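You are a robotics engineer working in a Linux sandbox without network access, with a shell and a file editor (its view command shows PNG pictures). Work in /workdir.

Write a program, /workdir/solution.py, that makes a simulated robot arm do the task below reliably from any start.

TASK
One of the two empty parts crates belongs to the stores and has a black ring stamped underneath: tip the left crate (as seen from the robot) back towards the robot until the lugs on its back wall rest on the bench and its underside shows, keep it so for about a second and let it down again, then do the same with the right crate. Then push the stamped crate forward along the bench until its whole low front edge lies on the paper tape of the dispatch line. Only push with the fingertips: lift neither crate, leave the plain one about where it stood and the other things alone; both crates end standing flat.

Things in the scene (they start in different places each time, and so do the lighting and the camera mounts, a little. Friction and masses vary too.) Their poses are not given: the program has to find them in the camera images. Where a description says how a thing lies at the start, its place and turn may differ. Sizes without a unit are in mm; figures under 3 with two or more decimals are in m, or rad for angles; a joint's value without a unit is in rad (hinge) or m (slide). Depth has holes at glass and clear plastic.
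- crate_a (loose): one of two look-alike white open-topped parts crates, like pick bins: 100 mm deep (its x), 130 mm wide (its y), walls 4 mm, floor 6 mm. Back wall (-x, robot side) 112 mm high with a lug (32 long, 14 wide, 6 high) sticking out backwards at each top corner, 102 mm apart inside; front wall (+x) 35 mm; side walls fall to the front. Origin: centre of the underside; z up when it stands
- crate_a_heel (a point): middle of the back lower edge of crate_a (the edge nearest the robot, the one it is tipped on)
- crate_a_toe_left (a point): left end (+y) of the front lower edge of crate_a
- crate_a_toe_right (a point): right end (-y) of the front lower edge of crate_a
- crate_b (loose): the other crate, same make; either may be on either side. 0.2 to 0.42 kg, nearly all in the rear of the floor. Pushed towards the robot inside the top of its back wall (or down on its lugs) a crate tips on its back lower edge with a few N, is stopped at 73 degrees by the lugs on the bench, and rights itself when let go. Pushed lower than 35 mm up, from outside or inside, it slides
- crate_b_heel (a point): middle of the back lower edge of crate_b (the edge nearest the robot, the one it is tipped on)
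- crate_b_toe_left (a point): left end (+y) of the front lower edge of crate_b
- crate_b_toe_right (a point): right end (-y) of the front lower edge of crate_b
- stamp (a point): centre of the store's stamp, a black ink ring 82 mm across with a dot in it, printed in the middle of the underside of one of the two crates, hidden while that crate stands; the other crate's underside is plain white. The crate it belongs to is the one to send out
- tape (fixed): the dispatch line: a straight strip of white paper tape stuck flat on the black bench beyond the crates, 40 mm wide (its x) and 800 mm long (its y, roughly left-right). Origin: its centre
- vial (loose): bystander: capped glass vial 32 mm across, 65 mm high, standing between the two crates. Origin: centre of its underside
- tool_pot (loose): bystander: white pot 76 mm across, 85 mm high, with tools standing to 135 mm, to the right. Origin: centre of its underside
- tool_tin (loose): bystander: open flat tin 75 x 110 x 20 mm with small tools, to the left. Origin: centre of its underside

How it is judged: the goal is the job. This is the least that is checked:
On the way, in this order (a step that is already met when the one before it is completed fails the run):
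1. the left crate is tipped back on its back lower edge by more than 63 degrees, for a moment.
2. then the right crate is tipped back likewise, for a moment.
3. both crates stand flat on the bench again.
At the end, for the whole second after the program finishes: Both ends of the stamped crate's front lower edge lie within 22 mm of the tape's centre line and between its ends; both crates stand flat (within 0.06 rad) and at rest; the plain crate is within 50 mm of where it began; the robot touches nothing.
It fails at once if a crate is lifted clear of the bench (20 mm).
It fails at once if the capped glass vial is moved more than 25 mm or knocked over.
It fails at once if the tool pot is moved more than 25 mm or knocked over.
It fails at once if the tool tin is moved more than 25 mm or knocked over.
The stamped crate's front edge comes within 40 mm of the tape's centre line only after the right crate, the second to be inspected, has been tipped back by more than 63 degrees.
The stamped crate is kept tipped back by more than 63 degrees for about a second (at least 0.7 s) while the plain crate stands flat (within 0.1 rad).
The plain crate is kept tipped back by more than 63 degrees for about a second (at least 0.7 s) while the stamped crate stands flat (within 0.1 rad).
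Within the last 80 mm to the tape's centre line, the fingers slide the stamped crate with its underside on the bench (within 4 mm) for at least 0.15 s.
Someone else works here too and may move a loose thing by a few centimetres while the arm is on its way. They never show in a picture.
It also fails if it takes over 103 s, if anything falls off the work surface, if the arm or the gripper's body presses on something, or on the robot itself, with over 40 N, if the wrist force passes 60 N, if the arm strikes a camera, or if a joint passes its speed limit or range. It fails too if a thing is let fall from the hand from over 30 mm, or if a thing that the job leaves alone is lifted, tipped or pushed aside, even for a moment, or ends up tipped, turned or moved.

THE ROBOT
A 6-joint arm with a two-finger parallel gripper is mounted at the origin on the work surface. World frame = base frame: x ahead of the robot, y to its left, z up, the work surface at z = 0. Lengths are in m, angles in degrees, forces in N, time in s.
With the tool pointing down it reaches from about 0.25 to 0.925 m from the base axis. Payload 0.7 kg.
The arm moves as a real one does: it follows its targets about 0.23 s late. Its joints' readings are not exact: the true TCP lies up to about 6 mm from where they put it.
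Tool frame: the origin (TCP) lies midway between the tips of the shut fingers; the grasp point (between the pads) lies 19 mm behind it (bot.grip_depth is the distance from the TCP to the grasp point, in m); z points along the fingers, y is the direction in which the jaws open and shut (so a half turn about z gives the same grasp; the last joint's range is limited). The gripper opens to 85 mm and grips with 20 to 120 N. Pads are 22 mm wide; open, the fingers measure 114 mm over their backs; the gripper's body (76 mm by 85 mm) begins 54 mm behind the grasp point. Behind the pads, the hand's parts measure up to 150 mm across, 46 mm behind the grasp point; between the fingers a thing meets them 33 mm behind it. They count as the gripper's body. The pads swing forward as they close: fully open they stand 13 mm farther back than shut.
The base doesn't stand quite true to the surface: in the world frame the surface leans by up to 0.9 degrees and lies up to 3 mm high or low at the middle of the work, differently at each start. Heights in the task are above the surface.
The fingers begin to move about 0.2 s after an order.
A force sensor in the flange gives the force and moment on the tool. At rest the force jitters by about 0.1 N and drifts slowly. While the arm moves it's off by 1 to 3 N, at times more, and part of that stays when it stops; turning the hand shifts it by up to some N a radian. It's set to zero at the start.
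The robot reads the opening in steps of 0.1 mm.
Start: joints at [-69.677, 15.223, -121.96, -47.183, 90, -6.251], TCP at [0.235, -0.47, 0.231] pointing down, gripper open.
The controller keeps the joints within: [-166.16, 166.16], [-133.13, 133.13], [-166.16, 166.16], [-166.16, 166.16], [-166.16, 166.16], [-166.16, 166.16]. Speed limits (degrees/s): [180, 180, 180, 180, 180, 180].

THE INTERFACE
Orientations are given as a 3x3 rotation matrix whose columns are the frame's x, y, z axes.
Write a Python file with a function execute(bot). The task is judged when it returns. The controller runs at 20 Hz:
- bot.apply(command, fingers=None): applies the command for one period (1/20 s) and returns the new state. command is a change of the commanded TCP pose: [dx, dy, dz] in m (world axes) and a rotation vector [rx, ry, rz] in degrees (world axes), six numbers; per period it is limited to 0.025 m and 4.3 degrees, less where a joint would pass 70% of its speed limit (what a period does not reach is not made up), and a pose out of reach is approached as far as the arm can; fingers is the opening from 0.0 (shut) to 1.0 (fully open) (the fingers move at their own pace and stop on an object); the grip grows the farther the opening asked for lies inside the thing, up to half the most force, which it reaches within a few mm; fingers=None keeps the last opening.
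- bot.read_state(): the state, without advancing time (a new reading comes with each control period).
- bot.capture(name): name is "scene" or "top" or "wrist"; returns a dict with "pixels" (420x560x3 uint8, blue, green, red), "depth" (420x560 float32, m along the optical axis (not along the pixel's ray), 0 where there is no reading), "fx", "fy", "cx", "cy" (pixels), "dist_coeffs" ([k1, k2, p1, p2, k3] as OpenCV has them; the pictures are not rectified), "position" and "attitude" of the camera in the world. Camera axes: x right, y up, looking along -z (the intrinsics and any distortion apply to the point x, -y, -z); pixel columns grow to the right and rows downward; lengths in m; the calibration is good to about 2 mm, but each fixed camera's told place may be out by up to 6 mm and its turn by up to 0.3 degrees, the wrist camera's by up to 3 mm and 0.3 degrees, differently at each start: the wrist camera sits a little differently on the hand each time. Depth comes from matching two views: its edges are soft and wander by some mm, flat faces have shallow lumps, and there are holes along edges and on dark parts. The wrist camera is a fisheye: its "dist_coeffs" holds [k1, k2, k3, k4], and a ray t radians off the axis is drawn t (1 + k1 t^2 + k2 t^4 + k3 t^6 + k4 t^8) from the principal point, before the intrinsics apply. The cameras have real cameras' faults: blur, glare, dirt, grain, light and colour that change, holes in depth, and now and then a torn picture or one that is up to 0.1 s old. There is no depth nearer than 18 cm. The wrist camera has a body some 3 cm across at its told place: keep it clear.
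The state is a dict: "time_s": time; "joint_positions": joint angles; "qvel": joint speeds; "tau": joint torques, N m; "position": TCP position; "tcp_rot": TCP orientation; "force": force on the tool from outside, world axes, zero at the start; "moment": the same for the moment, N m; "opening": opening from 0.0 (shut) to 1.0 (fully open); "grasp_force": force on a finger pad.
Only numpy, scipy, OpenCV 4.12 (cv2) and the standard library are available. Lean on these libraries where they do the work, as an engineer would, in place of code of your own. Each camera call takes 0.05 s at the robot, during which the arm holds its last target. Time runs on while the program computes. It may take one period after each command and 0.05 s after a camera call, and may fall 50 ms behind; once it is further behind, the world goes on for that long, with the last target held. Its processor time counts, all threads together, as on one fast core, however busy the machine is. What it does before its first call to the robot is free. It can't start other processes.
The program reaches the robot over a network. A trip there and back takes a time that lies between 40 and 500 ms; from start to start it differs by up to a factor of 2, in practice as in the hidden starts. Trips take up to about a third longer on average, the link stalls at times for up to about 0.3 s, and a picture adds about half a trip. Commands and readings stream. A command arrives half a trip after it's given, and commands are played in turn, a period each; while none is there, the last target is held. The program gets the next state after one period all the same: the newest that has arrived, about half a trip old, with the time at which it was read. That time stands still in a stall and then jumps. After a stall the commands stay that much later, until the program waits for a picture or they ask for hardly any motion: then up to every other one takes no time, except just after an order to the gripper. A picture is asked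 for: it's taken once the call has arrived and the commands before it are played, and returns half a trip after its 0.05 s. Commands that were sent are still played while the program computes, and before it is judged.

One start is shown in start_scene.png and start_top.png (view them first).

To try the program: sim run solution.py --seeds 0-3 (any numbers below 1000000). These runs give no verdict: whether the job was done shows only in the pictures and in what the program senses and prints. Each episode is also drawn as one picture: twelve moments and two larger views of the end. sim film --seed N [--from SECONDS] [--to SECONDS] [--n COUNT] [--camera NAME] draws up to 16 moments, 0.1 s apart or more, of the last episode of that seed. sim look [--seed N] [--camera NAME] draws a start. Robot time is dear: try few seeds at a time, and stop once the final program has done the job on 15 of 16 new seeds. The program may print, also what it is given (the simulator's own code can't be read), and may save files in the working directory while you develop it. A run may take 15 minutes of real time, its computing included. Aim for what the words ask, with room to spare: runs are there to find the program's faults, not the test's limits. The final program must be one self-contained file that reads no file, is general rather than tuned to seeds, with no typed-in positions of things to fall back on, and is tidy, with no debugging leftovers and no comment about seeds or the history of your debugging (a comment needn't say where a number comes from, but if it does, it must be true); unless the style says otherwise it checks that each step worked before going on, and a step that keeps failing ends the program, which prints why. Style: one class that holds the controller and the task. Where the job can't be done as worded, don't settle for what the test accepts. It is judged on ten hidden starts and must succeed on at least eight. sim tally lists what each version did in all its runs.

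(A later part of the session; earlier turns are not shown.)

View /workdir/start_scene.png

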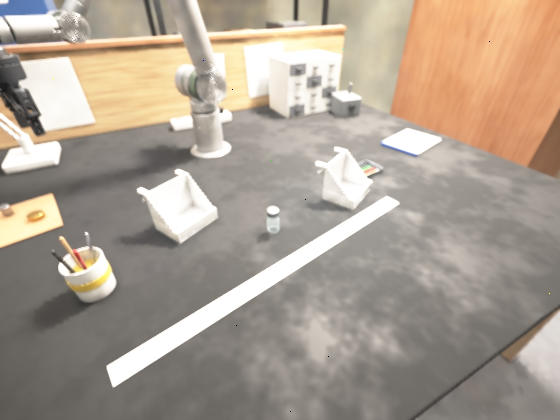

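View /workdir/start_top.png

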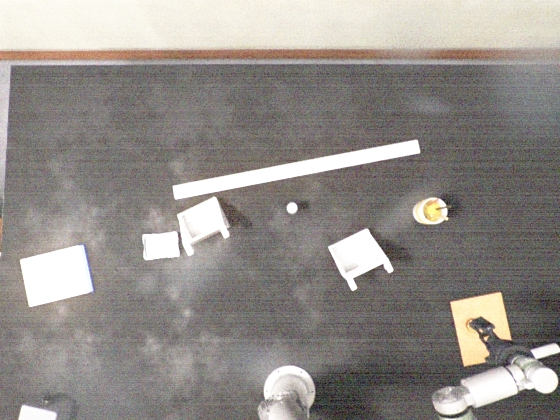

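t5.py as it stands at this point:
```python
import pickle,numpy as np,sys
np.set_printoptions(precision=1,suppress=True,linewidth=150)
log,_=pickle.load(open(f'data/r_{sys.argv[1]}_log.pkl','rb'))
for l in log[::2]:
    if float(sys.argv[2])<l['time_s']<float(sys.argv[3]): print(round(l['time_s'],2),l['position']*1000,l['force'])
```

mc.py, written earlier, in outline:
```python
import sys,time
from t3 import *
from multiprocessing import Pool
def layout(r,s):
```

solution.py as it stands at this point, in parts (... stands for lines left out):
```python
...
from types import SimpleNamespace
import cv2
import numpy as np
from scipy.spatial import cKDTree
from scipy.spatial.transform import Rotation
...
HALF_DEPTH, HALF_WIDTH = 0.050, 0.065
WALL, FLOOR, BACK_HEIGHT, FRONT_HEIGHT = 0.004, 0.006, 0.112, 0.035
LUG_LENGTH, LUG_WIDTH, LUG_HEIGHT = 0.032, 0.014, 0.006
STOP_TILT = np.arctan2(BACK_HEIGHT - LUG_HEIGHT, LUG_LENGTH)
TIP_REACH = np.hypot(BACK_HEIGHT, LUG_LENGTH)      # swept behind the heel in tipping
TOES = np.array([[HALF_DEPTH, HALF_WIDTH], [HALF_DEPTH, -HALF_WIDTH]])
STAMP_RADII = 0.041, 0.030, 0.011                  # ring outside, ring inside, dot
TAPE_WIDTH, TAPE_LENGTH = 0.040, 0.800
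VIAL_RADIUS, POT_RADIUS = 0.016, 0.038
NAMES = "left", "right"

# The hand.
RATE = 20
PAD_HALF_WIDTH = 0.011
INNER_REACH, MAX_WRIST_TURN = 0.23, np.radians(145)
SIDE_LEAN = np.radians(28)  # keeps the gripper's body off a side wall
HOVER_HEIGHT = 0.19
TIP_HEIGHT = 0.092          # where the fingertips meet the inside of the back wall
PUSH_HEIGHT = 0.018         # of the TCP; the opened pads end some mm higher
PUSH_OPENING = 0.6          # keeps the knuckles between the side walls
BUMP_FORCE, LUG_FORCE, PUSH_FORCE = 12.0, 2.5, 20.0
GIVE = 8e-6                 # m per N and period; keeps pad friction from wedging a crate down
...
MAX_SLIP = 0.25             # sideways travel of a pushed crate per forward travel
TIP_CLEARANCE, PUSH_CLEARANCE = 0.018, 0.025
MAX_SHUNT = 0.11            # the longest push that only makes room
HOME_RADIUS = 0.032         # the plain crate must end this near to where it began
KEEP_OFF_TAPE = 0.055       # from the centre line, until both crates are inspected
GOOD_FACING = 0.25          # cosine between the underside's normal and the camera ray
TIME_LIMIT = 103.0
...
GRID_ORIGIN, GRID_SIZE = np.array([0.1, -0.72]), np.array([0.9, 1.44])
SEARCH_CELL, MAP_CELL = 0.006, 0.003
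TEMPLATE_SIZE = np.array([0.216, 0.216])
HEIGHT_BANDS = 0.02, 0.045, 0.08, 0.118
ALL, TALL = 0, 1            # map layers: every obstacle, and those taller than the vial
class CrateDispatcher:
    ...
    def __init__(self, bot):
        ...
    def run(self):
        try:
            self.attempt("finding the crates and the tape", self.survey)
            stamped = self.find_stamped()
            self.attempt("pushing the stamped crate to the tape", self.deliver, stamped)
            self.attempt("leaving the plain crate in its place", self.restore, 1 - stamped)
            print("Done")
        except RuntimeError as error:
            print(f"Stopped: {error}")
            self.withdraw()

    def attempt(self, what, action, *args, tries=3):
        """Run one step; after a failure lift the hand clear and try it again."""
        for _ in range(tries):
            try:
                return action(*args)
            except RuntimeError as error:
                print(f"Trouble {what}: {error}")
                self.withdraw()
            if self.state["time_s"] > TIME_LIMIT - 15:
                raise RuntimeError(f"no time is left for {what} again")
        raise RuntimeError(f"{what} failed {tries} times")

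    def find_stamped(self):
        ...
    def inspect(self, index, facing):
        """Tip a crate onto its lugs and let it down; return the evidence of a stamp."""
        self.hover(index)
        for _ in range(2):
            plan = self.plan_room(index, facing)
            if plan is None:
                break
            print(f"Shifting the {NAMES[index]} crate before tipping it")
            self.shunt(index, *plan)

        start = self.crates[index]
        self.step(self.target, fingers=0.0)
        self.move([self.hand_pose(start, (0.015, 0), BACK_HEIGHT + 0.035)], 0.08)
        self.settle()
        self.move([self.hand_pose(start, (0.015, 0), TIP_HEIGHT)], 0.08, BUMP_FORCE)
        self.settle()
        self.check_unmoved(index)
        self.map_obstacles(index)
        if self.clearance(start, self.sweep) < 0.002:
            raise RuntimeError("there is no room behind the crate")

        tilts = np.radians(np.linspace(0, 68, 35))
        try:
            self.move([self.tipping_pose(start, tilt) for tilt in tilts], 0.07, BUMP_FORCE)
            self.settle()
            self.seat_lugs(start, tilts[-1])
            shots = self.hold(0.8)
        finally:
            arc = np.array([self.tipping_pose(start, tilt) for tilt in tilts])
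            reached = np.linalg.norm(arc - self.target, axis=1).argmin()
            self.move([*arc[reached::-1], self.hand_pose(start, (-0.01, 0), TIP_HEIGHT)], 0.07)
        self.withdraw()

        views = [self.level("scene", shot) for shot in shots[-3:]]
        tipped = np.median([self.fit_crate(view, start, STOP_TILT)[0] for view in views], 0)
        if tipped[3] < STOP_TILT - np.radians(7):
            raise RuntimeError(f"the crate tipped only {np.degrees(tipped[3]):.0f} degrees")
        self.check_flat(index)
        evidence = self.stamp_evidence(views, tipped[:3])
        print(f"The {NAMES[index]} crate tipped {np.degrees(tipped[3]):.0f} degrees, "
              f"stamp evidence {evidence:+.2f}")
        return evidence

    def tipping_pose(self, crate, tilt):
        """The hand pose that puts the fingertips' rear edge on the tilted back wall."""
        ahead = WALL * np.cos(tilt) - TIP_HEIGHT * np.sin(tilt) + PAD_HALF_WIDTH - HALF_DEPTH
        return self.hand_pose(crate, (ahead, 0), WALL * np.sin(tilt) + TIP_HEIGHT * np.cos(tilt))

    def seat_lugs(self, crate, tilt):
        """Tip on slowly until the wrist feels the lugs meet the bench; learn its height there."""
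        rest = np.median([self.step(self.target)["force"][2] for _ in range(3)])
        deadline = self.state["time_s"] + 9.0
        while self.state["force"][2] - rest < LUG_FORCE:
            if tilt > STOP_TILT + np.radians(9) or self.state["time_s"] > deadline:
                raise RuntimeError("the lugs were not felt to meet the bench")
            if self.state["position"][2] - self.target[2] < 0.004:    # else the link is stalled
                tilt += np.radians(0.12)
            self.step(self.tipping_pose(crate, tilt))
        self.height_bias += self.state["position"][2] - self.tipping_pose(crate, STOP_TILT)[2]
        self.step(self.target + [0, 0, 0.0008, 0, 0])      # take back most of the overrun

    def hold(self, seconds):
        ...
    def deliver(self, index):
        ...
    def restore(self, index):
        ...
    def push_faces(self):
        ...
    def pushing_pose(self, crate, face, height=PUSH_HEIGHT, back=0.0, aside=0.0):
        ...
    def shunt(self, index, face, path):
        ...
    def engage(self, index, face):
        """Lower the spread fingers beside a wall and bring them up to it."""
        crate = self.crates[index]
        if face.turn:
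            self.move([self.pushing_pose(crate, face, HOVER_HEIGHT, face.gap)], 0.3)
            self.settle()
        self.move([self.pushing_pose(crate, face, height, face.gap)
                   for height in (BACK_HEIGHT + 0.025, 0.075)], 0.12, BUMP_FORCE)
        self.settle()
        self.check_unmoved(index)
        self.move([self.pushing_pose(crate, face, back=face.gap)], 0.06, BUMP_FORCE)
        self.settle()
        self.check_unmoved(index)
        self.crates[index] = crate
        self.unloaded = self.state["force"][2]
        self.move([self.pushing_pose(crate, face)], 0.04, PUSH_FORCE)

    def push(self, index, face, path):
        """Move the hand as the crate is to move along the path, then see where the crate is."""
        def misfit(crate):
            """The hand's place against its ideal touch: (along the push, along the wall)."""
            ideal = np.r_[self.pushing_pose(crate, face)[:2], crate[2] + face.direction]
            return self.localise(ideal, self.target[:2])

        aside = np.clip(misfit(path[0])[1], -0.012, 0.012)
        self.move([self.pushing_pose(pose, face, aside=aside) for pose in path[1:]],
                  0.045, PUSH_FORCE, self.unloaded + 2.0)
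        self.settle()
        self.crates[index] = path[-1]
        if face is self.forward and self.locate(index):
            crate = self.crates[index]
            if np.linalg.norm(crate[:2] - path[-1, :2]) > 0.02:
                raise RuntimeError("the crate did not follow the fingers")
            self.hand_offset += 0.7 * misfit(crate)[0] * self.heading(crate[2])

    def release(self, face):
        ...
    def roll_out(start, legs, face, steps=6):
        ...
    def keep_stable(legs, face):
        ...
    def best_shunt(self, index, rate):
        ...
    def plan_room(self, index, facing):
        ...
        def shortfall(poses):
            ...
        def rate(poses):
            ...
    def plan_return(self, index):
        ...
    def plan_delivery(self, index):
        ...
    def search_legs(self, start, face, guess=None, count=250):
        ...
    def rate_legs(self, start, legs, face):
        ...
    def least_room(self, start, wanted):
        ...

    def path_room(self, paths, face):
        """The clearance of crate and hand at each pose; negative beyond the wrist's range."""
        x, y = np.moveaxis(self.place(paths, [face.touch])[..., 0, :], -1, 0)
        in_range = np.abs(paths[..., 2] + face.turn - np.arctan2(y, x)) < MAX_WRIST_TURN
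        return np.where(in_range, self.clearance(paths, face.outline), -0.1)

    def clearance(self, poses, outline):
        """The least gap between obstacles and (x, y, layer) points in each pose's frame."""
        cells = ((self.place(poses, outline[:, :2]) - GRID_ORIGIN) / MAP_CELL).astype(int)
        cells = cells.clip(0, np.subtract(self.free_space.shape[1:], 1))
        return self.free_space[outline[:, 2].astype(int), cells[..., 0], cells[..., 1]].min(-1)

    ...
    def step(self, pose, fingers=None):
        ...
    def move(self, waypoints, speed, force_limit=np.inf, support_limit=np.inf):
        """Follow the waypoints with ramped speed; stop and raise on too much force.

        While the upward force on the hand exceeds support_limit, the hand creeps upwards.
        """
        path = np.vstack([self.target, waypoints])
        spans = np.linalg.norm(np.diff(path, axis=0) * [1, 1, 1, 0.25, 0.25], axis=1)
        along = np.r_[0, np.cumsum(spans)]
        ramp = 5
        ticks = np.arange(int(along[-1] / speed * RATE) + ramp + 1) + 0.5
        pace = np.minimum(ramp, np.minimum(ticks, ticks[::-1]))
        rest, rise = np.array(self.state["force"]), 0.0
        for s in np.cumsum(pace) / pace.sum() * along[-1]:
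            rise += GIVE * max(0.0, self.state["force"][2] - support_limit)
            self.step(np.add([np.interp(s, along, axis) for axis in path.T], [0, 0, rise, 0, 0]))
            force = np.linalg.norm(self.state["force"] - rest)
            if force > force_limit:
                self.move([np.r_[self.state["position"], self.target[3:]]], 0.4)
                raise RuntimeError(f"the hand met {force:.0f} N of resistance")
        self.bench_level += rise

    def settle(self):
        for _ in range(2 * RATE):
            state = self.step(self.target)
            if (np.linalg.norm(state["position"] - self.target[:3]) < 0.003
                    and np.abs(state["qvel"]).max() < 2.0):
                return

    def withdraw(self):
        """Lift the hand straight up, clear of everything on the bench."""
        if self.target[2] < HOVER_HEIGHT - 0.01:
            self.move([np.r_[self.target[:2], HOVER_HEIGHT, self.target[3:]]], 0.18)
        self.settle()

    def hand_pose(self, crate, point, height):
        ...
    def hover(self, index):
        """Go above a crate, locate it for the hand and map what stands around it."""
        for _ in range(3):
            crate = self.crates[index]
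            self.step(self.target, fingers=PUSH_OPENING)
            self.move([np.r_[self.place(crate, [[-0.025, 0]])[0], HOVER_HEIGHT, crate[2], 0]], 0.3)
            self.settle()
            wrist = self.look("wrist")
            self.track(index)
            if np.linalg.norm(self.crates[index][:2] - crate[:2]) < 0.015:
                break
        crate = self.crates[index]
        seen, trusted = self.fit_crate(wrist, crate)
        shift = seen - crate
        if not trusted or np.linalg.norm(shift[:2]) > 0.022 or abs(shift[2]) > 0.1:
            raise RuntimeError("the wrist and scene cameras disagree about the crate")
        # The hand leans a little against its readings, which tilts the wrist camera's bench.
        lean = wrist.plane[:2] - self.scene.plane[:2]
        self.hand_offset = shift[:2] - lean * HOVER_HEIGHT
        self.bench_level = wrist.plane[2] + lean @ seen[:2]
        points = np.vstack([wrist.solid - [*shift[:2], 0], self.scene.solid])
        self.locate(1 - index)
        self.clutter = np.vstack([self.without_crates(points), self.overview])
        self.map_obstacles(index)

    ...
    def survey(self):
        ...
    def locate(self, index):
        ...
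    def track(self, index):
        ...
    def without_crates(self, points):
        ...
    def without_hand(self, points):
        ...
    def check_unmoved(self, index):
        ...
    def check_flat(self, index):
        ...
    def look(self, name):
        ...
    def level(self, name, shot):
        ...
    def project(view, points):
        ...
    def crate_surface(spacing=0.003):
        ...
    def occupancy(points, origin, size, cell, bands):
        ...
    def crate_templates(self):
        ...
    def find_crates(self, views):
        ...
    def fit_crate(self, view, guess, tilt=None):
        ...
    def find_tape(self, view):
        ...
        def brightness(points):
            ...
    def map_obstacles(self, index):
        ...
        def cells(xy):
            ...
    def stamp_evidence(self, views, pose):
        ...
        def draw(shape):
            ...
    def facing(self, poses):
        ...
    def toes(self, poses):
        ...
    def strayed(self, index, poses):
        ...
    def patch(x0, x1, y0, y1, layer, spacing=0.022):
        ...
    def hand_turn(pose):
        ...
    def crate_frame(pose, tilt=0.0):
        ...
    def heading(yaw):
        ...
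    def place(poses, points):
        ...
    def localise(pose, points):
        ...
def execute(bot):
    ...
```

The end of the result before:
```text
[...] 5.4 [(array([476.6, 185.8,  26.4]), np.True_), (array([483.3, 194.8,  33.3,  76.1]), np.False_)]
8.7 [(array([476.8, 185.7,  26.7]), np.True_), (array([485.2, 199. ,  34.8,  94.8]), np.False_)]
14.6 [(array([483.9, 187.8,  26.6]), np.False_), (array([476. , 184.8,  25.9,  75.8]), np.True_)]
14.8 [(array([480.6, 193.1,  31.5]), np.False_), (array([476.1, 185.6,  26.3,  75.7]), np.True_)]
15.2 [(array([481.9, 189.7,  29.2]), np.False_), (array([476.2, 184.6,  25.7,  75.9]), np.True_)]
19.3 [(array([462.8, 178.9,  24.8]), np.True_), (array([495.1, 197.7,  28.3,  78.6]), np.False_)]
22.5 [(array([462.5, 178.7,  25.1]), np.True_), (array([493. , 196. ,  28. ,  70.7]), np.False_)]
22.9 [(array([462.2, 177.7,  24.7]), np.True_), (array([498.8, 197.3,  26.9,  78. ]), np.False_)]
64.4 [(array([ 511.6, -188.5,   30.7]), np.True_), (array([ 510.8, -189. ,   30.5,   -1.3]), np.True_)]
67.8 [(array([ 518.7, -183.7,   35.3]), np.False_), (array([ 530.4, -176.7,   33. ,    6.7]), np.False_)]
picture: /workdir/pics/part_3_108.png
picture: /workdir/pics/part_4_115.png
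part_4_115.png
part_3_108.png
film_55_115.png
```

```bash
cd /workdir; python3 - <<'E'
import pickle,numpy as np
np.set_printoptions(precision=1,suppress=True,linewidth=150)
log,_=pickle.load(open('data/r_108346_log.pkl','rb'))
for l in log[::5]:
    if 37<l['time_s']<48 or 53<l['time_s']<57: print(round(l['time_s'],2),l['position']*1000,l['joint_positions'],(l['tcp_rot'][:,2]).round(3).tolist())
E
python3 t5.py 110272 14 19
```

View /workdir/pics/part_4_115.png

```text
37.68 [ 430.8 -128.9  190.5] [ -24.    13.2 -136.5  -59.7   90.   -71.2] [-0.0, -0.0, -1.0]
37.94 [ 430.  -127.6  190.5] [ -24.1   13.1 -136.9  -60.2   90.5  -69.7] [0.007, 0.006, -1.0]
38.19 [ 423.9 -119.7  190. ] [ -24.8   12.7 -139.9  -64.9   93.3  -59.5] [0.059, 0.035, -0.998]
38.22 [ 423.1 -118.7  190. ] [ -24.9   12.7 -140.4  -65.6   93.6  -58.1] [0.067, 0.038, -0.997]
38.68 [ 411.7 -104.3  192.6] [ -25.3   13.4 -147.8  -80.2   96.5  -37.5] [0.191, 0.035, -0.981]
38.94 [403.9 -96.6 191.5] [ -24.3   16.6 -153.2  -94.3   95.6  -22.6] [0.267, -0.013, -0.964]
39.19 [394.8 -84.9 190. ] [ -20.8   23.2 -159.1 -112.6   91.    -3.9] [0.33, -0.106, -0.938]
39.43 [385.6 -72.9 188.5] [ -15.1   30.7 -163.3 -127.8   82.9   15.2] [0.353, -0.224, -0.908]
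39.66 [380.5 -65.4 188.3] [ -11.1   34.2 -164.8 -133.4   77.1   26.4] [0.352, -0.297, -0.888]
39.93 [379.3 -63.2 187.8] [ -10.    35.  -165.1 -134.5   75.5   29.1] [0.35, -0.315, -0.882]
40.19 [379.2 -62.  186.7] [  -9.7   35.3 -165.2 -134.6   75.4   29.4] [0.348, -0.315, -0.883]
40.44 [379.6 -61.7 183.3] [  -9.6   37.2 -165.5 -137.1   75.4   29.4] [0.352, -0.316, -0.881]
40.69 [382.2 -61.8 161.7] [  -9.5   46.  -166.  -146.2   75.3   29.5] [0.349, -0.316, -0.882]
40.92 [384.3 -61.8 135.5] [  -9.5   55.8 -166.1 -155.9   75.3   29.6] [0.347, -0.316, -0.883]
41.19 [383.2 -61.3 104.6] [  -9.4   65.5 -165.6 -164.4   75.2   29.7] [0.337, -0.314, -0.888]
41.44 [388.9 -60.8  81.9] [  -9.1   69.4 -163.2 -165.8   75.1   30. ] [0.334, -0.314, -0.889]
41.69 [391.3 -60.7  75.2] [  -9.    70.3 -162.3 -165.8   75.    30.1] [0.334, -0.315, -0.889]
41.93 [391.8 -60.8  74.4] [  -9.    70.4 -162.2 -165.8   75.    30.1] [0.334, -0.315, -0.888]
42.18 [391.9 -60.8  74.2] [  -9.    70.5 -162.2 -165.8   75.    30.1] [0.334, -0.315, -0.888]
42.44 [391.9 -60.8  74.1] [  -9.    70.5 -162.2 -165.8   75.    30.1] [0.334, -0.315, -0.888]
42.65 [391.9 -60.8  74.1] [  -9.    70.5 -162.2 -165.8   75.    30.1] [0.334, -0.315, -0.888]
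42.92 [391.9 -60.8  74.1] [  -9.    70.5 -162.2 -165.8   75.    30.1] [0.334, -0.315, -0.888]
43.18 [391.9 -60.8  74.1] [  -9.    70.5 -162.2 -165.8   75.    30.1] [0.334, -0.315, -0.888]
43.68 [391.9 -60.8  74.1] [  -9.    70.5 -162.2 -165.8   75.    30.1] [0.334, -0.315, -0.888]
43.92 [392.3 -60.9  72. ] [  -9.    70.8 -161.9 -165.8   75.    30.2] [0.333, -0.315, -0.889]
44.17 [394.8 -60.4  61.8] [  -8.9   72.1 -160.8 -165.8   74.9   30.3] [0.331, -0.315, -0.89]
44.42 [397.7 -60.1  48.7] [  -8.7   73.9 -159.2 -165.8   74.8   30.5] [0.328, -0.315, -0.891]
44.68 [400.6 -59.9  34.8] [  -8.6   75.7 -157.6 -165.8   74.8   30.7] [0.326, -0.315, -0.891]
44.93 [402.5 -59.6  23.6] [  -8.5   77.1 -156.3 -165.8   74.7   30.8] [0.324, -0.315, -0.892]
45.18 [403.  -59.4  20.6] [  -8.4   77.5 -155.9 -165.8   74.7   30.8] [0.324, -0.315, -0.892]
45.42 [403.1 -59.4  20.3] [  -8.4   77.6 -155.9 -165.8   74.7   30.9] [0.324, -0.315, -0.892]
45.67 [403.1 -59.4  20.3] [  -8.4   77.6 -155.9 -165.8   74.7   30.9] [0.324, -0.315, -0.892]
45.93 [403.1 -59.4  20.3] [  -8.4   77.6 -155.9 -165.8   74.7   30.9] [0.324, -0.315, -0.892]
46.18 [403.1 -59.4  20.3] [  -8.4   77.6 -155.9 -165.8   74.7   30.9] [0.324, -0.315, -0.892]
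46.42 [403.1 -59.4  20.3] [  -8.4   77.6 -155.9 -165.8   74.7   30.9] [0.324, -0.315, -0.892]
46.68 [403.1 -59.4  20.3] [  -8.4   77.6 -155.9 -165.8   74.7   30.9] [0.324, -0.315, -0.892]
47.15 [403.1 -59.4  20.3] [  -8.4   77.6 -155.9 -165.8   74.7   30.9] [0.324, -0.315, -0.892]
47.4 [404.1 -59.5  20.2] [  -8.4   77.6 -155.7 -165.8   74.7   30.9] [0.327, -0.315, -0.891]
47.66 [411.9 -63.7  24.6] [  -8.9   76.5 -154.8 -165.1   74.9   30.2] [0.345, -0.318, -0.883]
47.92 [414.6 -68.4  23.2] [  -9.6   75.4 -154.2 -163.    75.1   29.7] [0.335, -0.317, -0.887]
53.16 [ 481.1 -121.6   24.2] [ -12.2   60.7 -141.4 -131.1   69.8   44.4] [0.224, -0.402, -0.888]
53.42 [ 477.8 -117.8   31.2] [ -11.8   59.2 -142.3 -129.8   69.7   44.6] [0.217, -0.399, -0.891]
53.63 [ 478.6 -117.6   63. ] [ -11.8   53.  -143.5 -124.9   69.7   44.6] [0.219, -0.399, -0.89]
53.92 [ 479.1 -117.6  112. ] [ -11.8   42.9 -144.3 -115.6   69.7   44.6] [0.22, -0.4, -0.89]
54.17 [ 476.  -117.   154.2] [ -11.8   33.6 -144.2 -105.8   69.7   44.6] [0.214, -0.398, -0.892]
54.42 [ 476.  -117.   188.1] [ -11.7   26.7 -143.2  -98.1   69.7   44.6] [0.217, -0.399, -0.891]
54.67 [ 477.3 -117.3  195.6] [ -11.8   25.3 -142.6  -96.2   69.7   44.6] [0.218, -0.399, -0.891]
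54.83 [ 477.9 -117.   196.7] [ -11.7   25.1 -142.5  -96.    69.7   44.6] [0.219, -0.399, -0.89]
55.15 [ 478.3 -117.   197.5] [ -11.7   25.  -142.5  -95.9   69.7   44.6] [0.221, -0.399, -0.89]
55.42 [ 478.4 -117.1  197.6] [ -11.7   25.  -142.4  -95.9   69.7   44.6] [0.221, -0.4, -0.89]
55.67 [ 478.4 -117.1  197.7] [ -11.7   25.  -142.4  -95.9   69.7   44.6] [0.221, -0.4, -0.89]
55.91 [ 478.5 -117.1  197.7] [ -11.7   25.  -142.4  -95.9   69.7   44.6] [0.221, -0.4, -0.89]
56.17 [ 478.5 -117.1  197.7] [ -11.7   25.  -142.4  -95.9   69.7   44.6] [0.221, -0.4, -0.89]
56.42 [ 478.4 -117.1  197.7] [ -11.7   25.  -142.4  -95.9   69.7   44.6] [0.221, -0.4, -0.89]
56.67 [ 479.8 -116.3  196.8] [ -12.2   25.  -142.4  -96.2   71.3   41.3] [0.23, -0.377, -0.897]
56.91 [ 483.2 -125.8  196.9] [ -16.2   24.3 -142.   -95.8   78.4   27. ] [0.258, -0.284, -0.924]
14.03 [361.6 137.7  25. ] [ 2.6 -2.1  0.9]
14.13 [361.7 137.7  24.8] [ 2.3 -2.1  3.4]
14.62 [361.7 137.6  24.3] [ 0.7 -1.6 12.8]
15.31 [361.6 137.6  24.3] [ 1.1 -1.6 12.8]
15.39 [361.6 137.6  24.3] [ 0.8 -1.4 12.6]
15.47 [361.6 137.6  24.3] [ 1.  -1.7 12.7]
15.61 [361.6 137.6  24.3] [ 1.  -1.5 12.6]
15.71 [361.4 137.6  24.4] [ 5.7 -0.3  9.3]
15.81 [359.5 137.1  25.3] [ 2.7 -1.9  0.4]
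15.91 [359.6 137.1  28.9] [ 2.1 -2.   0.1]
15.99 [362.5 137.8  33.7] [ 2.5 -1.6 -0. ]
16.1 [366.  138.6  39.9] [ 2.4 -1.7  0.1]
16.2 [369.6 139.5  45.5] [ 2.  -1.9  0.2]
16.31 [373.8 141.2  51.3] [ 2.  -1.3  0.4]
16.38 [376.8 142.7  55.1] [ 2.9 -2.1  0.5]
16.51 [382.3 145.3  61. ] [ 2.3 -1.7  0.3]
16.6 [386.4 147.4  64.8] [ 2.1 -1.8  0.4]
16.7 [391.3 149.7  68.7] [ 2.5 -1.2 -0.1]
16.78 [395.6 151.8  71.7] [ 2.8 -2.2  0.7]
16.9 [401.9 154.9  75.3] [ 2.4 -1.5  0.3]
16.99 [407.4 157.8  78. ] [ 2.8 -1.7 -0.8]
17.11 [414.8 162.4  81.2] [ 3.  -2.  -0.4]
17.19 [419.9 165.6  83. ] [ 3.  -2.  -0.5]
17.3 [426.6 169.6  84.7] [ 3.  -1.9 -0.5]
17.41 [433.1 173.2  85.7] [ 2.2 -2.1  0.1]
17.51 [439.7 176.5  87.2] [ 2.3 -2.  -0.3]
17.6 [445.8 179.5  88.6] [ 2.1 -2.1  0.1]
17.7 [451.9 182.6  88.5] [ 2.5 -2.5  0.4]
17.8 [457.2 185.3  87.6] [ 2.2 -2.2 -0.1]
17.88 [460.3 186.9  87.1] [ 2.6 -2.1 -0. ]
17.99 [463.  188.3  86.7] [ 2.5 -2.6  0.5]
18.1 [462.8 188.4  86.8] [ 3.  -2.7 -0.4]
18.21 [463.  188.5  95.3] [ 2.6 -2.3 -1.1]
18.3 [463.7 188.8 107.8] [ 1.4 -1.9 -0.3]
18.37 [464.  188.9 118.2] [ 2.7 -2.2 -0.4]
18.51 [464.5 189.  142. ] [ 2.7 -2.1 -0.1]
18.61 [464.8 189.1 158.8] [ 2.4 -2.2 -0.3]
18.7 [465.  189.2 172. ] [ 1.3 -2.3  0.2]
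18.81 [465.  189.2 182.2] [ 2.2 -2.1  0.2]
18.91 [464.7 189.2 186.5] [ 2.2 -2.1  0.2]
18.99 [464.6 189.1 188.1] [ 2.2 -2.1 -0.1]
```

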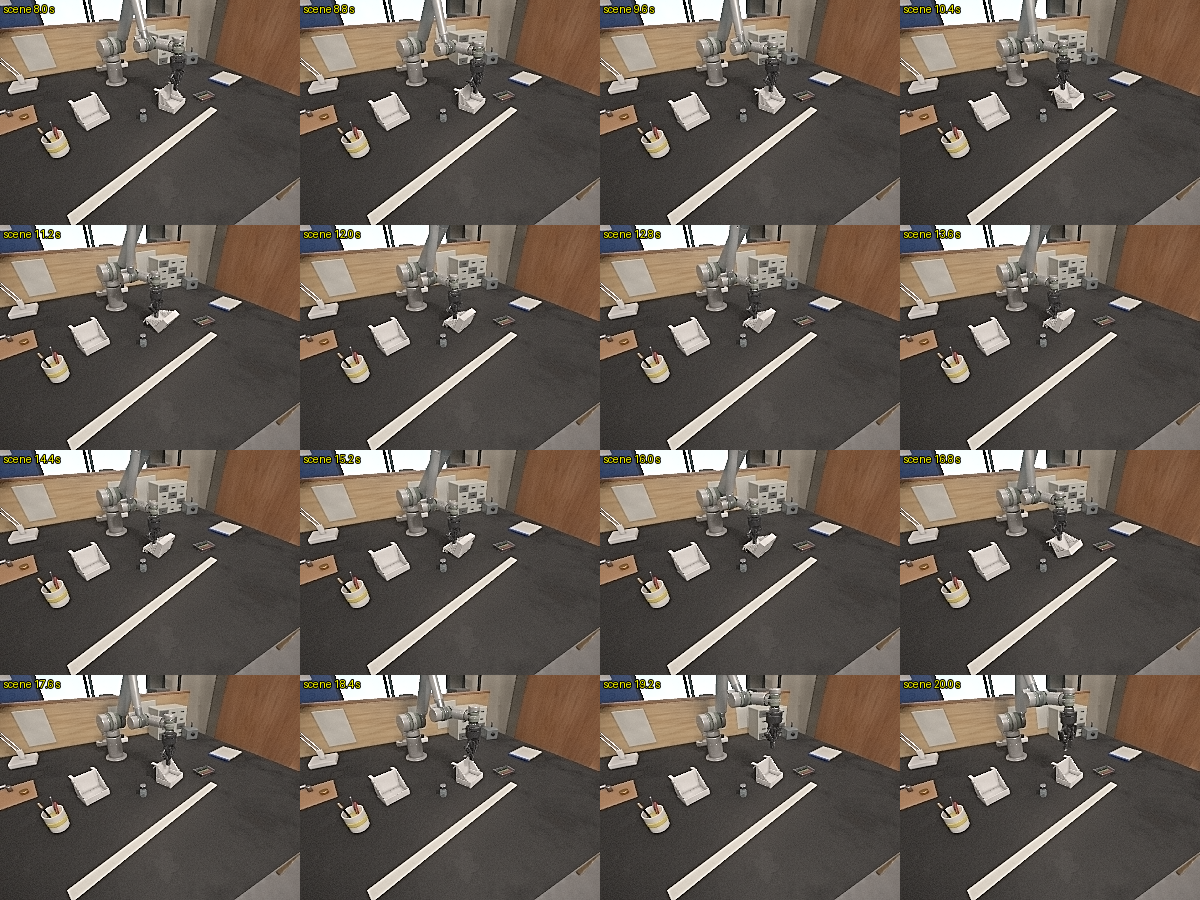

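```bash
cd /workdir; cat > ed.py <<'E'
s=open('solution.py').read()
def rep(a,b):
    global s
    assert s.count(a)==1,a
    s=s.replace(a,b)
def cut(a,b,new):
    global s
    i=s.index(a); j=s.index(b,i); s=s[:i]+new+s[j:]
rep('''INNER_REACH, MAX_WRIST_TURN = 0.23, np.radians(145)
''','''INNER_REACH = 0.23          # crates are kept this far from the base axis
WRIST_LENGTH = 0.33         # from the TCP back along the hand to about the arm's wrist
WRIST_REACH, WRIST_TURN = 0.345, np.radians(145)    # nearer or further round, joints run out
''')
cut('        """The clearance of crate and hand at each pose','    def clearance','''        """The clearance of crate and hand at each pose; negative where the arm cannot follow."""
        tcp, yaw = self.place(paths, [face.touch])[..., 0, :], paths[..., 2] + face.turn
        wrist = tcp - WRIST_LENGTH * np.sin(face.lean) * self.heading(yaw)
        in_range = ((np.linalg.norm(wrist, axis=-1) > WRIST_REACH)
                    & (np.abs(yaw - np.arctan2(tcp[..., 1], tcp[..., 0])) < WRIST_TURN))
        return np.where(in_range, self.clearance(paths, face.outline), -0.1)

''')
cut('        self.move([self.hand_pose(start, (0.015, 0), BACK','        self.check_unmoved','''        self.reach([self.hand_pose(start, (0.015, 0), BACK_HEIGHT + 0.035)], 0.08)
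        self.reach([self.hand_pose(start, (0.015, 0), TIP_HEIGHT)], 0.08, BUMP_FORCE)
''')
cut('            self.move([self.tipping_pose(start, tilt) for','            self.seat_lugs','''            self.reach([self.tipping_pose(start, tilt) for tilt in tilts], 0.07, BUMP_FORCE)
''')
cut('            arc = np.array([self.tipping','        self.withdraw()','''            self.let_down(start, tilts)
''')
cut('    def tipping_pose','    def seat_lugs','''    def tipping_pose(self, crate, tilt, height=TIP_HEIGHT):
        """The hand pose that puts the fingertips' rear edge this high up the tilted back wall."""
        ahead = WALL * np.cos(tilt) - height * np.sin(tilt) + PAD_HALF_WIDTH - HALF_DEPTH
        return self.hand_pose(crate, (ahead, 0), WALL * np.sin(tilt) + height * np.cos(tilt))

    def let_down(self, crate, tilts):
        """Go back along the arc; the pads slide down the wall, which keeps the heel planted."""
        heights = np.linspace(TIP_HEIGHT - 0.009, TIP_HEIGHT, len(tilts))
        arc = np.array([self.tipping_pose(crate, *pair) for pair in zip(tilts, heights)])
        reached = np.linalg.norm(arc - self.target, axis=1).argmin()
        self.move([*arc[reached::-1], self.hand_pose(crate, (-0.01, 0), heights[0])], 0.07)

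''')
cut('''            self.move([self.pushing_pose(crate, face, HOVER''','        self.crates[index] = crate\n','''            self.reach([self.pushing_pose(crate, face, HOVER_HEIGHT, face.gap)], 0.3)
        self.reach([self.pushing_pose(crate, face, height, face.gap)
                    for height in (BACK_HEIGHT + 0.025, 0.075)], 0.12, BUMP_FORCE)
        self.check_unmoved(index)
        self.reach([self.pushing_pose(crate, face, back=face.gap)], 0.06, BUMP_FORCE)
        self.check_unmoved(index)
''')
cut('        self.move([self.pushing_pose(pose, face, aside','        self.crates[index] = path[-1]','''        self.reach([self.pushing_pose(pose, face, aside=aside) for pose in path[1:]],
                   0.045, PUSH_FORCE, self.unloaded + 2.0)
''')
cut('            force = np.linalg.norm(self.state["force"] - rest)','    def withdraw','''            self.guard(rest, force_limit)
        self.bench_level += rise

    def guard(self, rest, force_limit):
        force = np.linalg.norm(self.state["force"] - rest)
        if force > force_limit:
            self.move([np.r_[self.state["position"], self.target[3:]]], 0.4)
            raise RuntimeError(f"the hand met {force:.0f} N of resistance")

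    def settle(self, rest=0.0, force_limit=np.inf):
        """Wait for the arm to come to rest; False if it does not do so at its target."""
        for _ in range(2 * RATE):
            state = self.step(self.target)
            self.guard(rest, force_limit)
            if (np.linalg.norm(state["position"] - self.target[:3]) < 0.003
                    and np.abs(state["qvel"]).max() < 2.0):
                return True
        return False

    def reach(self, waypoints, speed, force_limit=np.inf, support_limit=np.inf):
        """Move, and make sure of having arrived."""
        rest = np.array(self.state["force"])
        self.move(waypoints, speed, force_limit, support_limit)
        if not self.settle(rest, force_limit):
            raise RuntimeError("the arm does not reach its target")

    def make_up(self):
        """In free air, send again whatever motion the arm dropped at the edge of its range."""
        pointing_down = Rotation.from_euler("x", np.pi)
        turn = (self.hand_turn(self.target) * pointing_down
                * Rotation.from_matrix(self.state["tcp_rot"]).inv())
        missing = np.r_[self.target[:3] - self.state["position"], turn.as_rotvec(degrees=True)]
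        for _ in range(RATE // 2):
            self.bot.apply(missing / (RATE // 2))
        self.reach([self.target], 0.1)

''')
rep('''crate[2], 0]], 0.3)
            self.settle()
''','''crate[2], 0]], 0.3)
            if not self.settle():
                self.make_up()
''')
open('solution.py','w').write(s)
E
python3 ed.py; grep -n "settle\|reach(" solution.py; OMP_NUM_THREADS=1 python3 mc.py 400 | tail -12; cat solution.py wrap.txt > dbg.py; rm data/r_*; sim run dbg.py --seeds 108,115
```

```text
128:        self.reach([self.hand_pose(start, (0.015, 0), BACK_HEIGHT + 0.035)], 0.08)
129:        self.reach([self.hand_pose(start, (0.015, 0), TIP_HEIGHT)], 0.08, BUMP_FORCE)
137:            self.reach([self.tipping_pose(start, tilt) for tilt in tilts], 0.07, BUMP_FORCE)
272:            self.reach([self.pushing_pose(crate, face, HOVER_HEIGHT, face.gap)], 0.3)
273:        self.reach([self.pushing_pose(crate, face, height, face.gap)
276:        self.reach([self.pushing_pose(crate, face, back=face.gap)], 0.06, BUMP_FORCE)
290:        self.reach([self.pushing_pose(pose, face, aside=aside) for pose in path[1:]],
479:    def settle(self, rest=0.0, force_limit=np.inf):
489:    def reach(self, waypoints, speed, force_limit=np.inf, support_limit=np.inf):
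493:        if not self.settle(rest, force_limit):
504:        self.reach([self.target], 0.1)
510:        self.settle()
524:            if not self.settle():
(145, True, ['room0:90', 'tight8'], '', [array([528.1, 120.8,  35.4]), array([447.7, -81.5,  44.4])], 1.7359233039999964)
(159, False, [], 'there is no clear way to the tape', [array([576.3, 196.2,  27.5]), array([462.2, -61.8,  39.3])], 0)
(166, False, ['room0:90'], 'deliver [0.016 0.167]', [array([554.7,  96.5,  27.9]), array([451.6, -70.4,  45.6])], 1.6748796080000048)
(208, False, [], 'there is no clear way to the tape', [array([609.5, 222.1,  24.6]), array([508.6, -73.2,  49.3])], 0)
(224, False, [], 'there is no clear way to the tape', [array([514.4, 117. ,  28.4]), array([429.7, -97.4,  40.8])], 0)
(240, False, ['room0:90', 'return', 'return'], 'return', [array([576.8,  88.2,  33.3]), array([ 427.6, -184.3,   34.3])], 0.34304541800000266)
(251, True, ['room1:0', 'return'], '', [array([417.8, 159.6,  46.7]), array([ 587.4, -215.7,   41.5])], 0.3346287699999948)
(258, False, ['room0:0'], 'there is no clear way to the tape', [array([519.4,  57.1,  16.2]), array([ 421.9, -103.7,   44.3])], 0)
(275, True, ['room0:0', 'shunt1:180'], '', [array([391.1, 117.7,  30.1]), array([414. , -87.3,  45.8])], 1.7508694330000054)
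(299, False, [], 'tip0', [array([553.8, 148.7,  14.8]), array([ 539.5, -125.8,   37. ])], 0)
(315, False, ['room1:0'], 'there is no clear way to the tape', [array([586.4, 124.5,  31.3]), array([585.9, -61. ,  52.7])], 0)
0.9625 Counter({'shunt0:-90': 23, 'shunt1:-90': 14, 'shunt1:180': 14, 'room0:90': 12, 'room1:180': 8, 'room0:0': 8, 'return': 5, 'room1:0': 5, 'tight8': 4, 'room0:180': 3, 'tight11': 3, 'tight6': 2, 'shunt0:90': 1, 'tight9': 1}) 2.150386253999997
seed 108: ran (71.69 s, 1.16 s of it while the program computed)
  peaks (forces smoothed over 0.04 s; joint_speed as a share of its limit): {'wrist_N': 11.38, 'joint_speed': 0.21}; upsets: ['crate_a was moved 27 mm at 2.9 s']
  printed:
     t 4.7 hover 0 [468.  256.8  55.1] off [-0.  -5.4] room 55 79
     t 14.9 hold Fz 4.4 11.0 z 30.7
    The left crate tipped 75 degrees, stamp evidence +0.00
     t 20.8 hover 1 [ 448.6 -109.5   48.6] off [ 2.2 -2.4] room 73 99
     t 31.4 hold Fz 5.2 9.9 z 30.9
    The right crate tipped 73 degrees, stamp evidence +1.00
    The right crate is the stamped one
     t 36.1 hover 1 [ 448.1 -109.5   47.7] off [ 2.4 -2.7] room 75 99
    Shunting the stamped crate to get a clear run at the tape
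     t 45.0 push 180 [-29.8 -32.  -17.3] err [0. 0. 0.] room 107 to [ 418.3 -141.5   30.4] F [3.6 3.6 4.2]
     t 48.4 hover 1 [ 415.7 -143.4   29.9] off [ 2.  -1.1] room 109 64
     t 56.2 push 0 [ 58.1  16.7 -11.9] err [-2.  -0.1 -0.6] room 45 to [ 473.8 -126.7   17.9] F [2.6 1.4 2.2]
     t 58.8 push 0 [59.8  7.2 -9.9] err [ 0.1 -0.8 -2. ] room 41 to [ 531.6 -119.5    7.4] F [5.5 1.5 8.6]
     t 61.3 push 0 [60.   3.  -0.2] err [-0.3  2.5 -1.4] room 39 to [ 591.6 -117.4    5.2] F [5.1 1.1 7.2]
     t 63.8 push 0 [59.4  8.4  5.3] err [ 0.  -0.6 -1.2] room 57 to [ 650.7 -106.5    9.2] F [3.5 1.9 4.5]
     t 65.6 push 0 [30.9  5.3  3.2] err [-0.2  0.9 -0.6] room 80 to [ 681.6 -101.8   11.1] F [2.1 1.2 2.2]
     t 67.0 push 0 [14.6  3.1  2.1] err [-0.2 -0.1 -1. ] room 90 to [696.1 -97.7  12.6] F [1.1 0.8 1.5]
    The toes are [ 2. -1.] mm past the tape's centre line
    The plain crate stands 1 mm from where it began
    Done
    file 108346
    force jumps [14, 15, 16, 31, 32, 57, 58]
seed 115: ran (61.31 s, 0.85 s of it while the program computed)
  peaks (forces smoothed over 0.04 s; joint_speed as a share of its limit): {'wrist_N': 13.02, 'joint_speed': 0.22}
  printed:
     t 4.6 hover 0 [477.  186.4  26.7] off [-3.3  7.5] room 90 99
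     t 15.3 hold Fz 5.2 13.2 z 31.1
    The left crate tipped 77 degrees, stamp evidence -1.00
     t 21.8 hover 1 [ 404.6 -242.9   18.2] off [-2.2  8.2] room 96 95
     t 32.9 hold Fz 5.3 11.0 z 31.7
    The right crate tipped 74 degrees, stamp evidence +1.00
    The right crate is the stamped one
     t 37.9 hover 1 [ 403.9 -242.3   18.2] off [-2.   7.4] room 98 92
     t 45.4 push 0 [58.2 15.  -1.5] err [ 1.7  0.9 -0.9] room 89 to [ 462.1 -227.3   16.7] F [4.2 2.  6.3]
     t 47.8 push 0 [57.7 16.4  1.4] err [-1.3  0.6  1.1] room 86 to [ 521.5 -210.1   17.1] F [3.4 2.6 6.1]
     t 50.2 push 0 [57.7 16.7 -0. ] err [ 1.8 -0.8 -1. ] room 86 to [ 578.  -192.9   18.2] F [1.2 1.2 1.4]
     t 52.7 push 0 [57.4 17.5 -0.1] err [-0.3  0.7 -0.5] room 102 to [ 637.1 -176.2   17.2] F [1.6 1.4 2.4]
     t 55.0 push 0 [57.4 17.4  0.2] err [-0.4  0.2 -0.4] room 118 to [ 694.3 -158.1   16.9] F [1.5 1.1 1.4]
     t 56.6 push 0 [24.4  7.6  0.5] err [-0.3  0.6 -0.5] room 133 to [ 718.3 -150.4   16.9] F [1.5 0.9 2.1]
    The toes are [ 2. -0.] mm past the tape's centre line
    The plain crate stands 6 mm from where it began
    Done
    file 110272
    force jumps [15, 16, 32, 33, 34]
seed 108 drawn, picture: /workdir/pics/film_57_108.png
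seed 115 drawn, picture: /workdir/pics/film_57_115.png
2 run
```

```bash
cd /workdir; cat > ed.py <<'E'
s=open('solution.py').read()
def rep(a,b):
    global s
    assert s.count(a)==1,a
    s=s.replace(a,b)
rep('''WRIST_REACH, WRIST_TURN = 0.345, np.radians(145)    # nearer or further round, joints run out
''','''UPRIGHT_REACH, LEANING_REACH = 0.28, 0.345      # the wrist's least distance from the base axis
WRIST_TURN = np.radians(145)                    # the hand's most turn from pointing outwards
''')
rep('> WRIST_REACH)','> (LEANING_REACH if face.lean else UPRIGHT_REACH))')
open('solution.py','w').write(s)
E
python3 ed.py; OMP_NUM_THREADS=1 python3 mc.py 400 | grep -v "True,"; cat > mc2.py <<'E'
import mc
from mc import *
ims=[]
for k in (48,60,85,133,159,166,208,224,258,315,12,299):
    r=np.random.default_rng(k); s=CrateDispatcher(B([])); s.scene=SimpleNamespace(solid=np.zeros((0,3)),eye=np.array([1.085,-.25,.5])); st=layout(r,s); s.map_obstacles(st); s.free_space=s.free_space[0]
    ims.append(draw(s,[([s.crates[st]],(0,0,255),0.)])[:,100:600])
cv2.imwrite('m.png',np.vstack([np.hstack(ims[i:i+4]) for i in (0,4,8)]))
E
python3 mc2.py
```

View /workdir/m.png

```text
(12, False, [], 'tip0', [array([598.4, 124.2,  16.7]), array([580.5, -70.2,  42.5])], 0)
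(18, False, [], 'there is no clear way to the tape', [array([481.8, 230.8,  32.2]), array([424.9, -65.4,  42.9])], 0)
(48, False, ['room1:180'], 'there is no clear way to the tape', [array([475.7, 289.6,  46.5]), array([588.4, -70. ,  51.3])], 0)
(60, False, [], 'there is no clear way to the tape', [array([464.6,  61.7,   8. ]), array([588.3, -84.6,  43.1])], 0)
(85, False, [], 'there is no clear way to the tape', [array([400.2, 170.6,  34.6]), array([496.1, -81.6,  48.3])], 0)
(102, False, [], 'there is no clear way to the tape', [array([426.8, 198.6,  46.2]), array([ 463.5, -116.7,   34.9])], 0)
(133, False, [], 'there is no clear way to the tape', [array([501.9, 111.6,  36.5]), array([556.8, -83.2,  36. ])], 0)
(159, False, [], 'there is no clear way to the tape', [array([576.3, 196.2,  27.5]), array([462.2, -61.8,  39.3])], 0)
(166, False, ['room0:90'], 'deliver [0.016 0.167]', [array([554.7,  96.5,  27.9]), array([451.6, -70.4,  45.6])], 2.0467389470000015)
(208, False, [], 'there is no clear way to the tape', [array([609.5, 222.1,  24.6]), array([508.6, -73.2,  49.3])], 0)
(224, False, [], 'there is no clear way to the tape', [array([514.4, 117. ,  28.4]), array([429.7, -97.4,  40.8])], 0)
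(240, False, ['room0:90', 'return', 'return'], 'return', [array([576.8,  88.2,  33.3]), array([ 427.6, -184.3,   34.3])], 0.37693317400000126)
(258, False, ['room0:0'], 'there is no clear way to the tape', [array([519.4,  57.1,  16.2]), array([ 421.9, -103.7,   44.3])], 0)
(299, False, [], 'tip0', [array([553.8, 148.7,  14.8]), array([ 539.5, -125.8,   37. ])], 0)
(315, False, ['room1:0'], 'there is no clear way to the tape', [array([586.4, 124.5,  31.3]), array([585.9, -61. ,  52.7])], 0)
0.9625 Counter({'shunt0:-90': 23, 'shunt1:-90': 14, 'shunt1:180': 14, 'room0:90': 12, 'room1:180': 8, 'room0:0': 8, 'return': 5, 'room1:0': 5, 'tight8': 4, 'room0:180': 3, 'tight11': 3, 'tight6': 2, 'shunt0:90': 1, 'tight9': 1}) 2.5364527130000027
```

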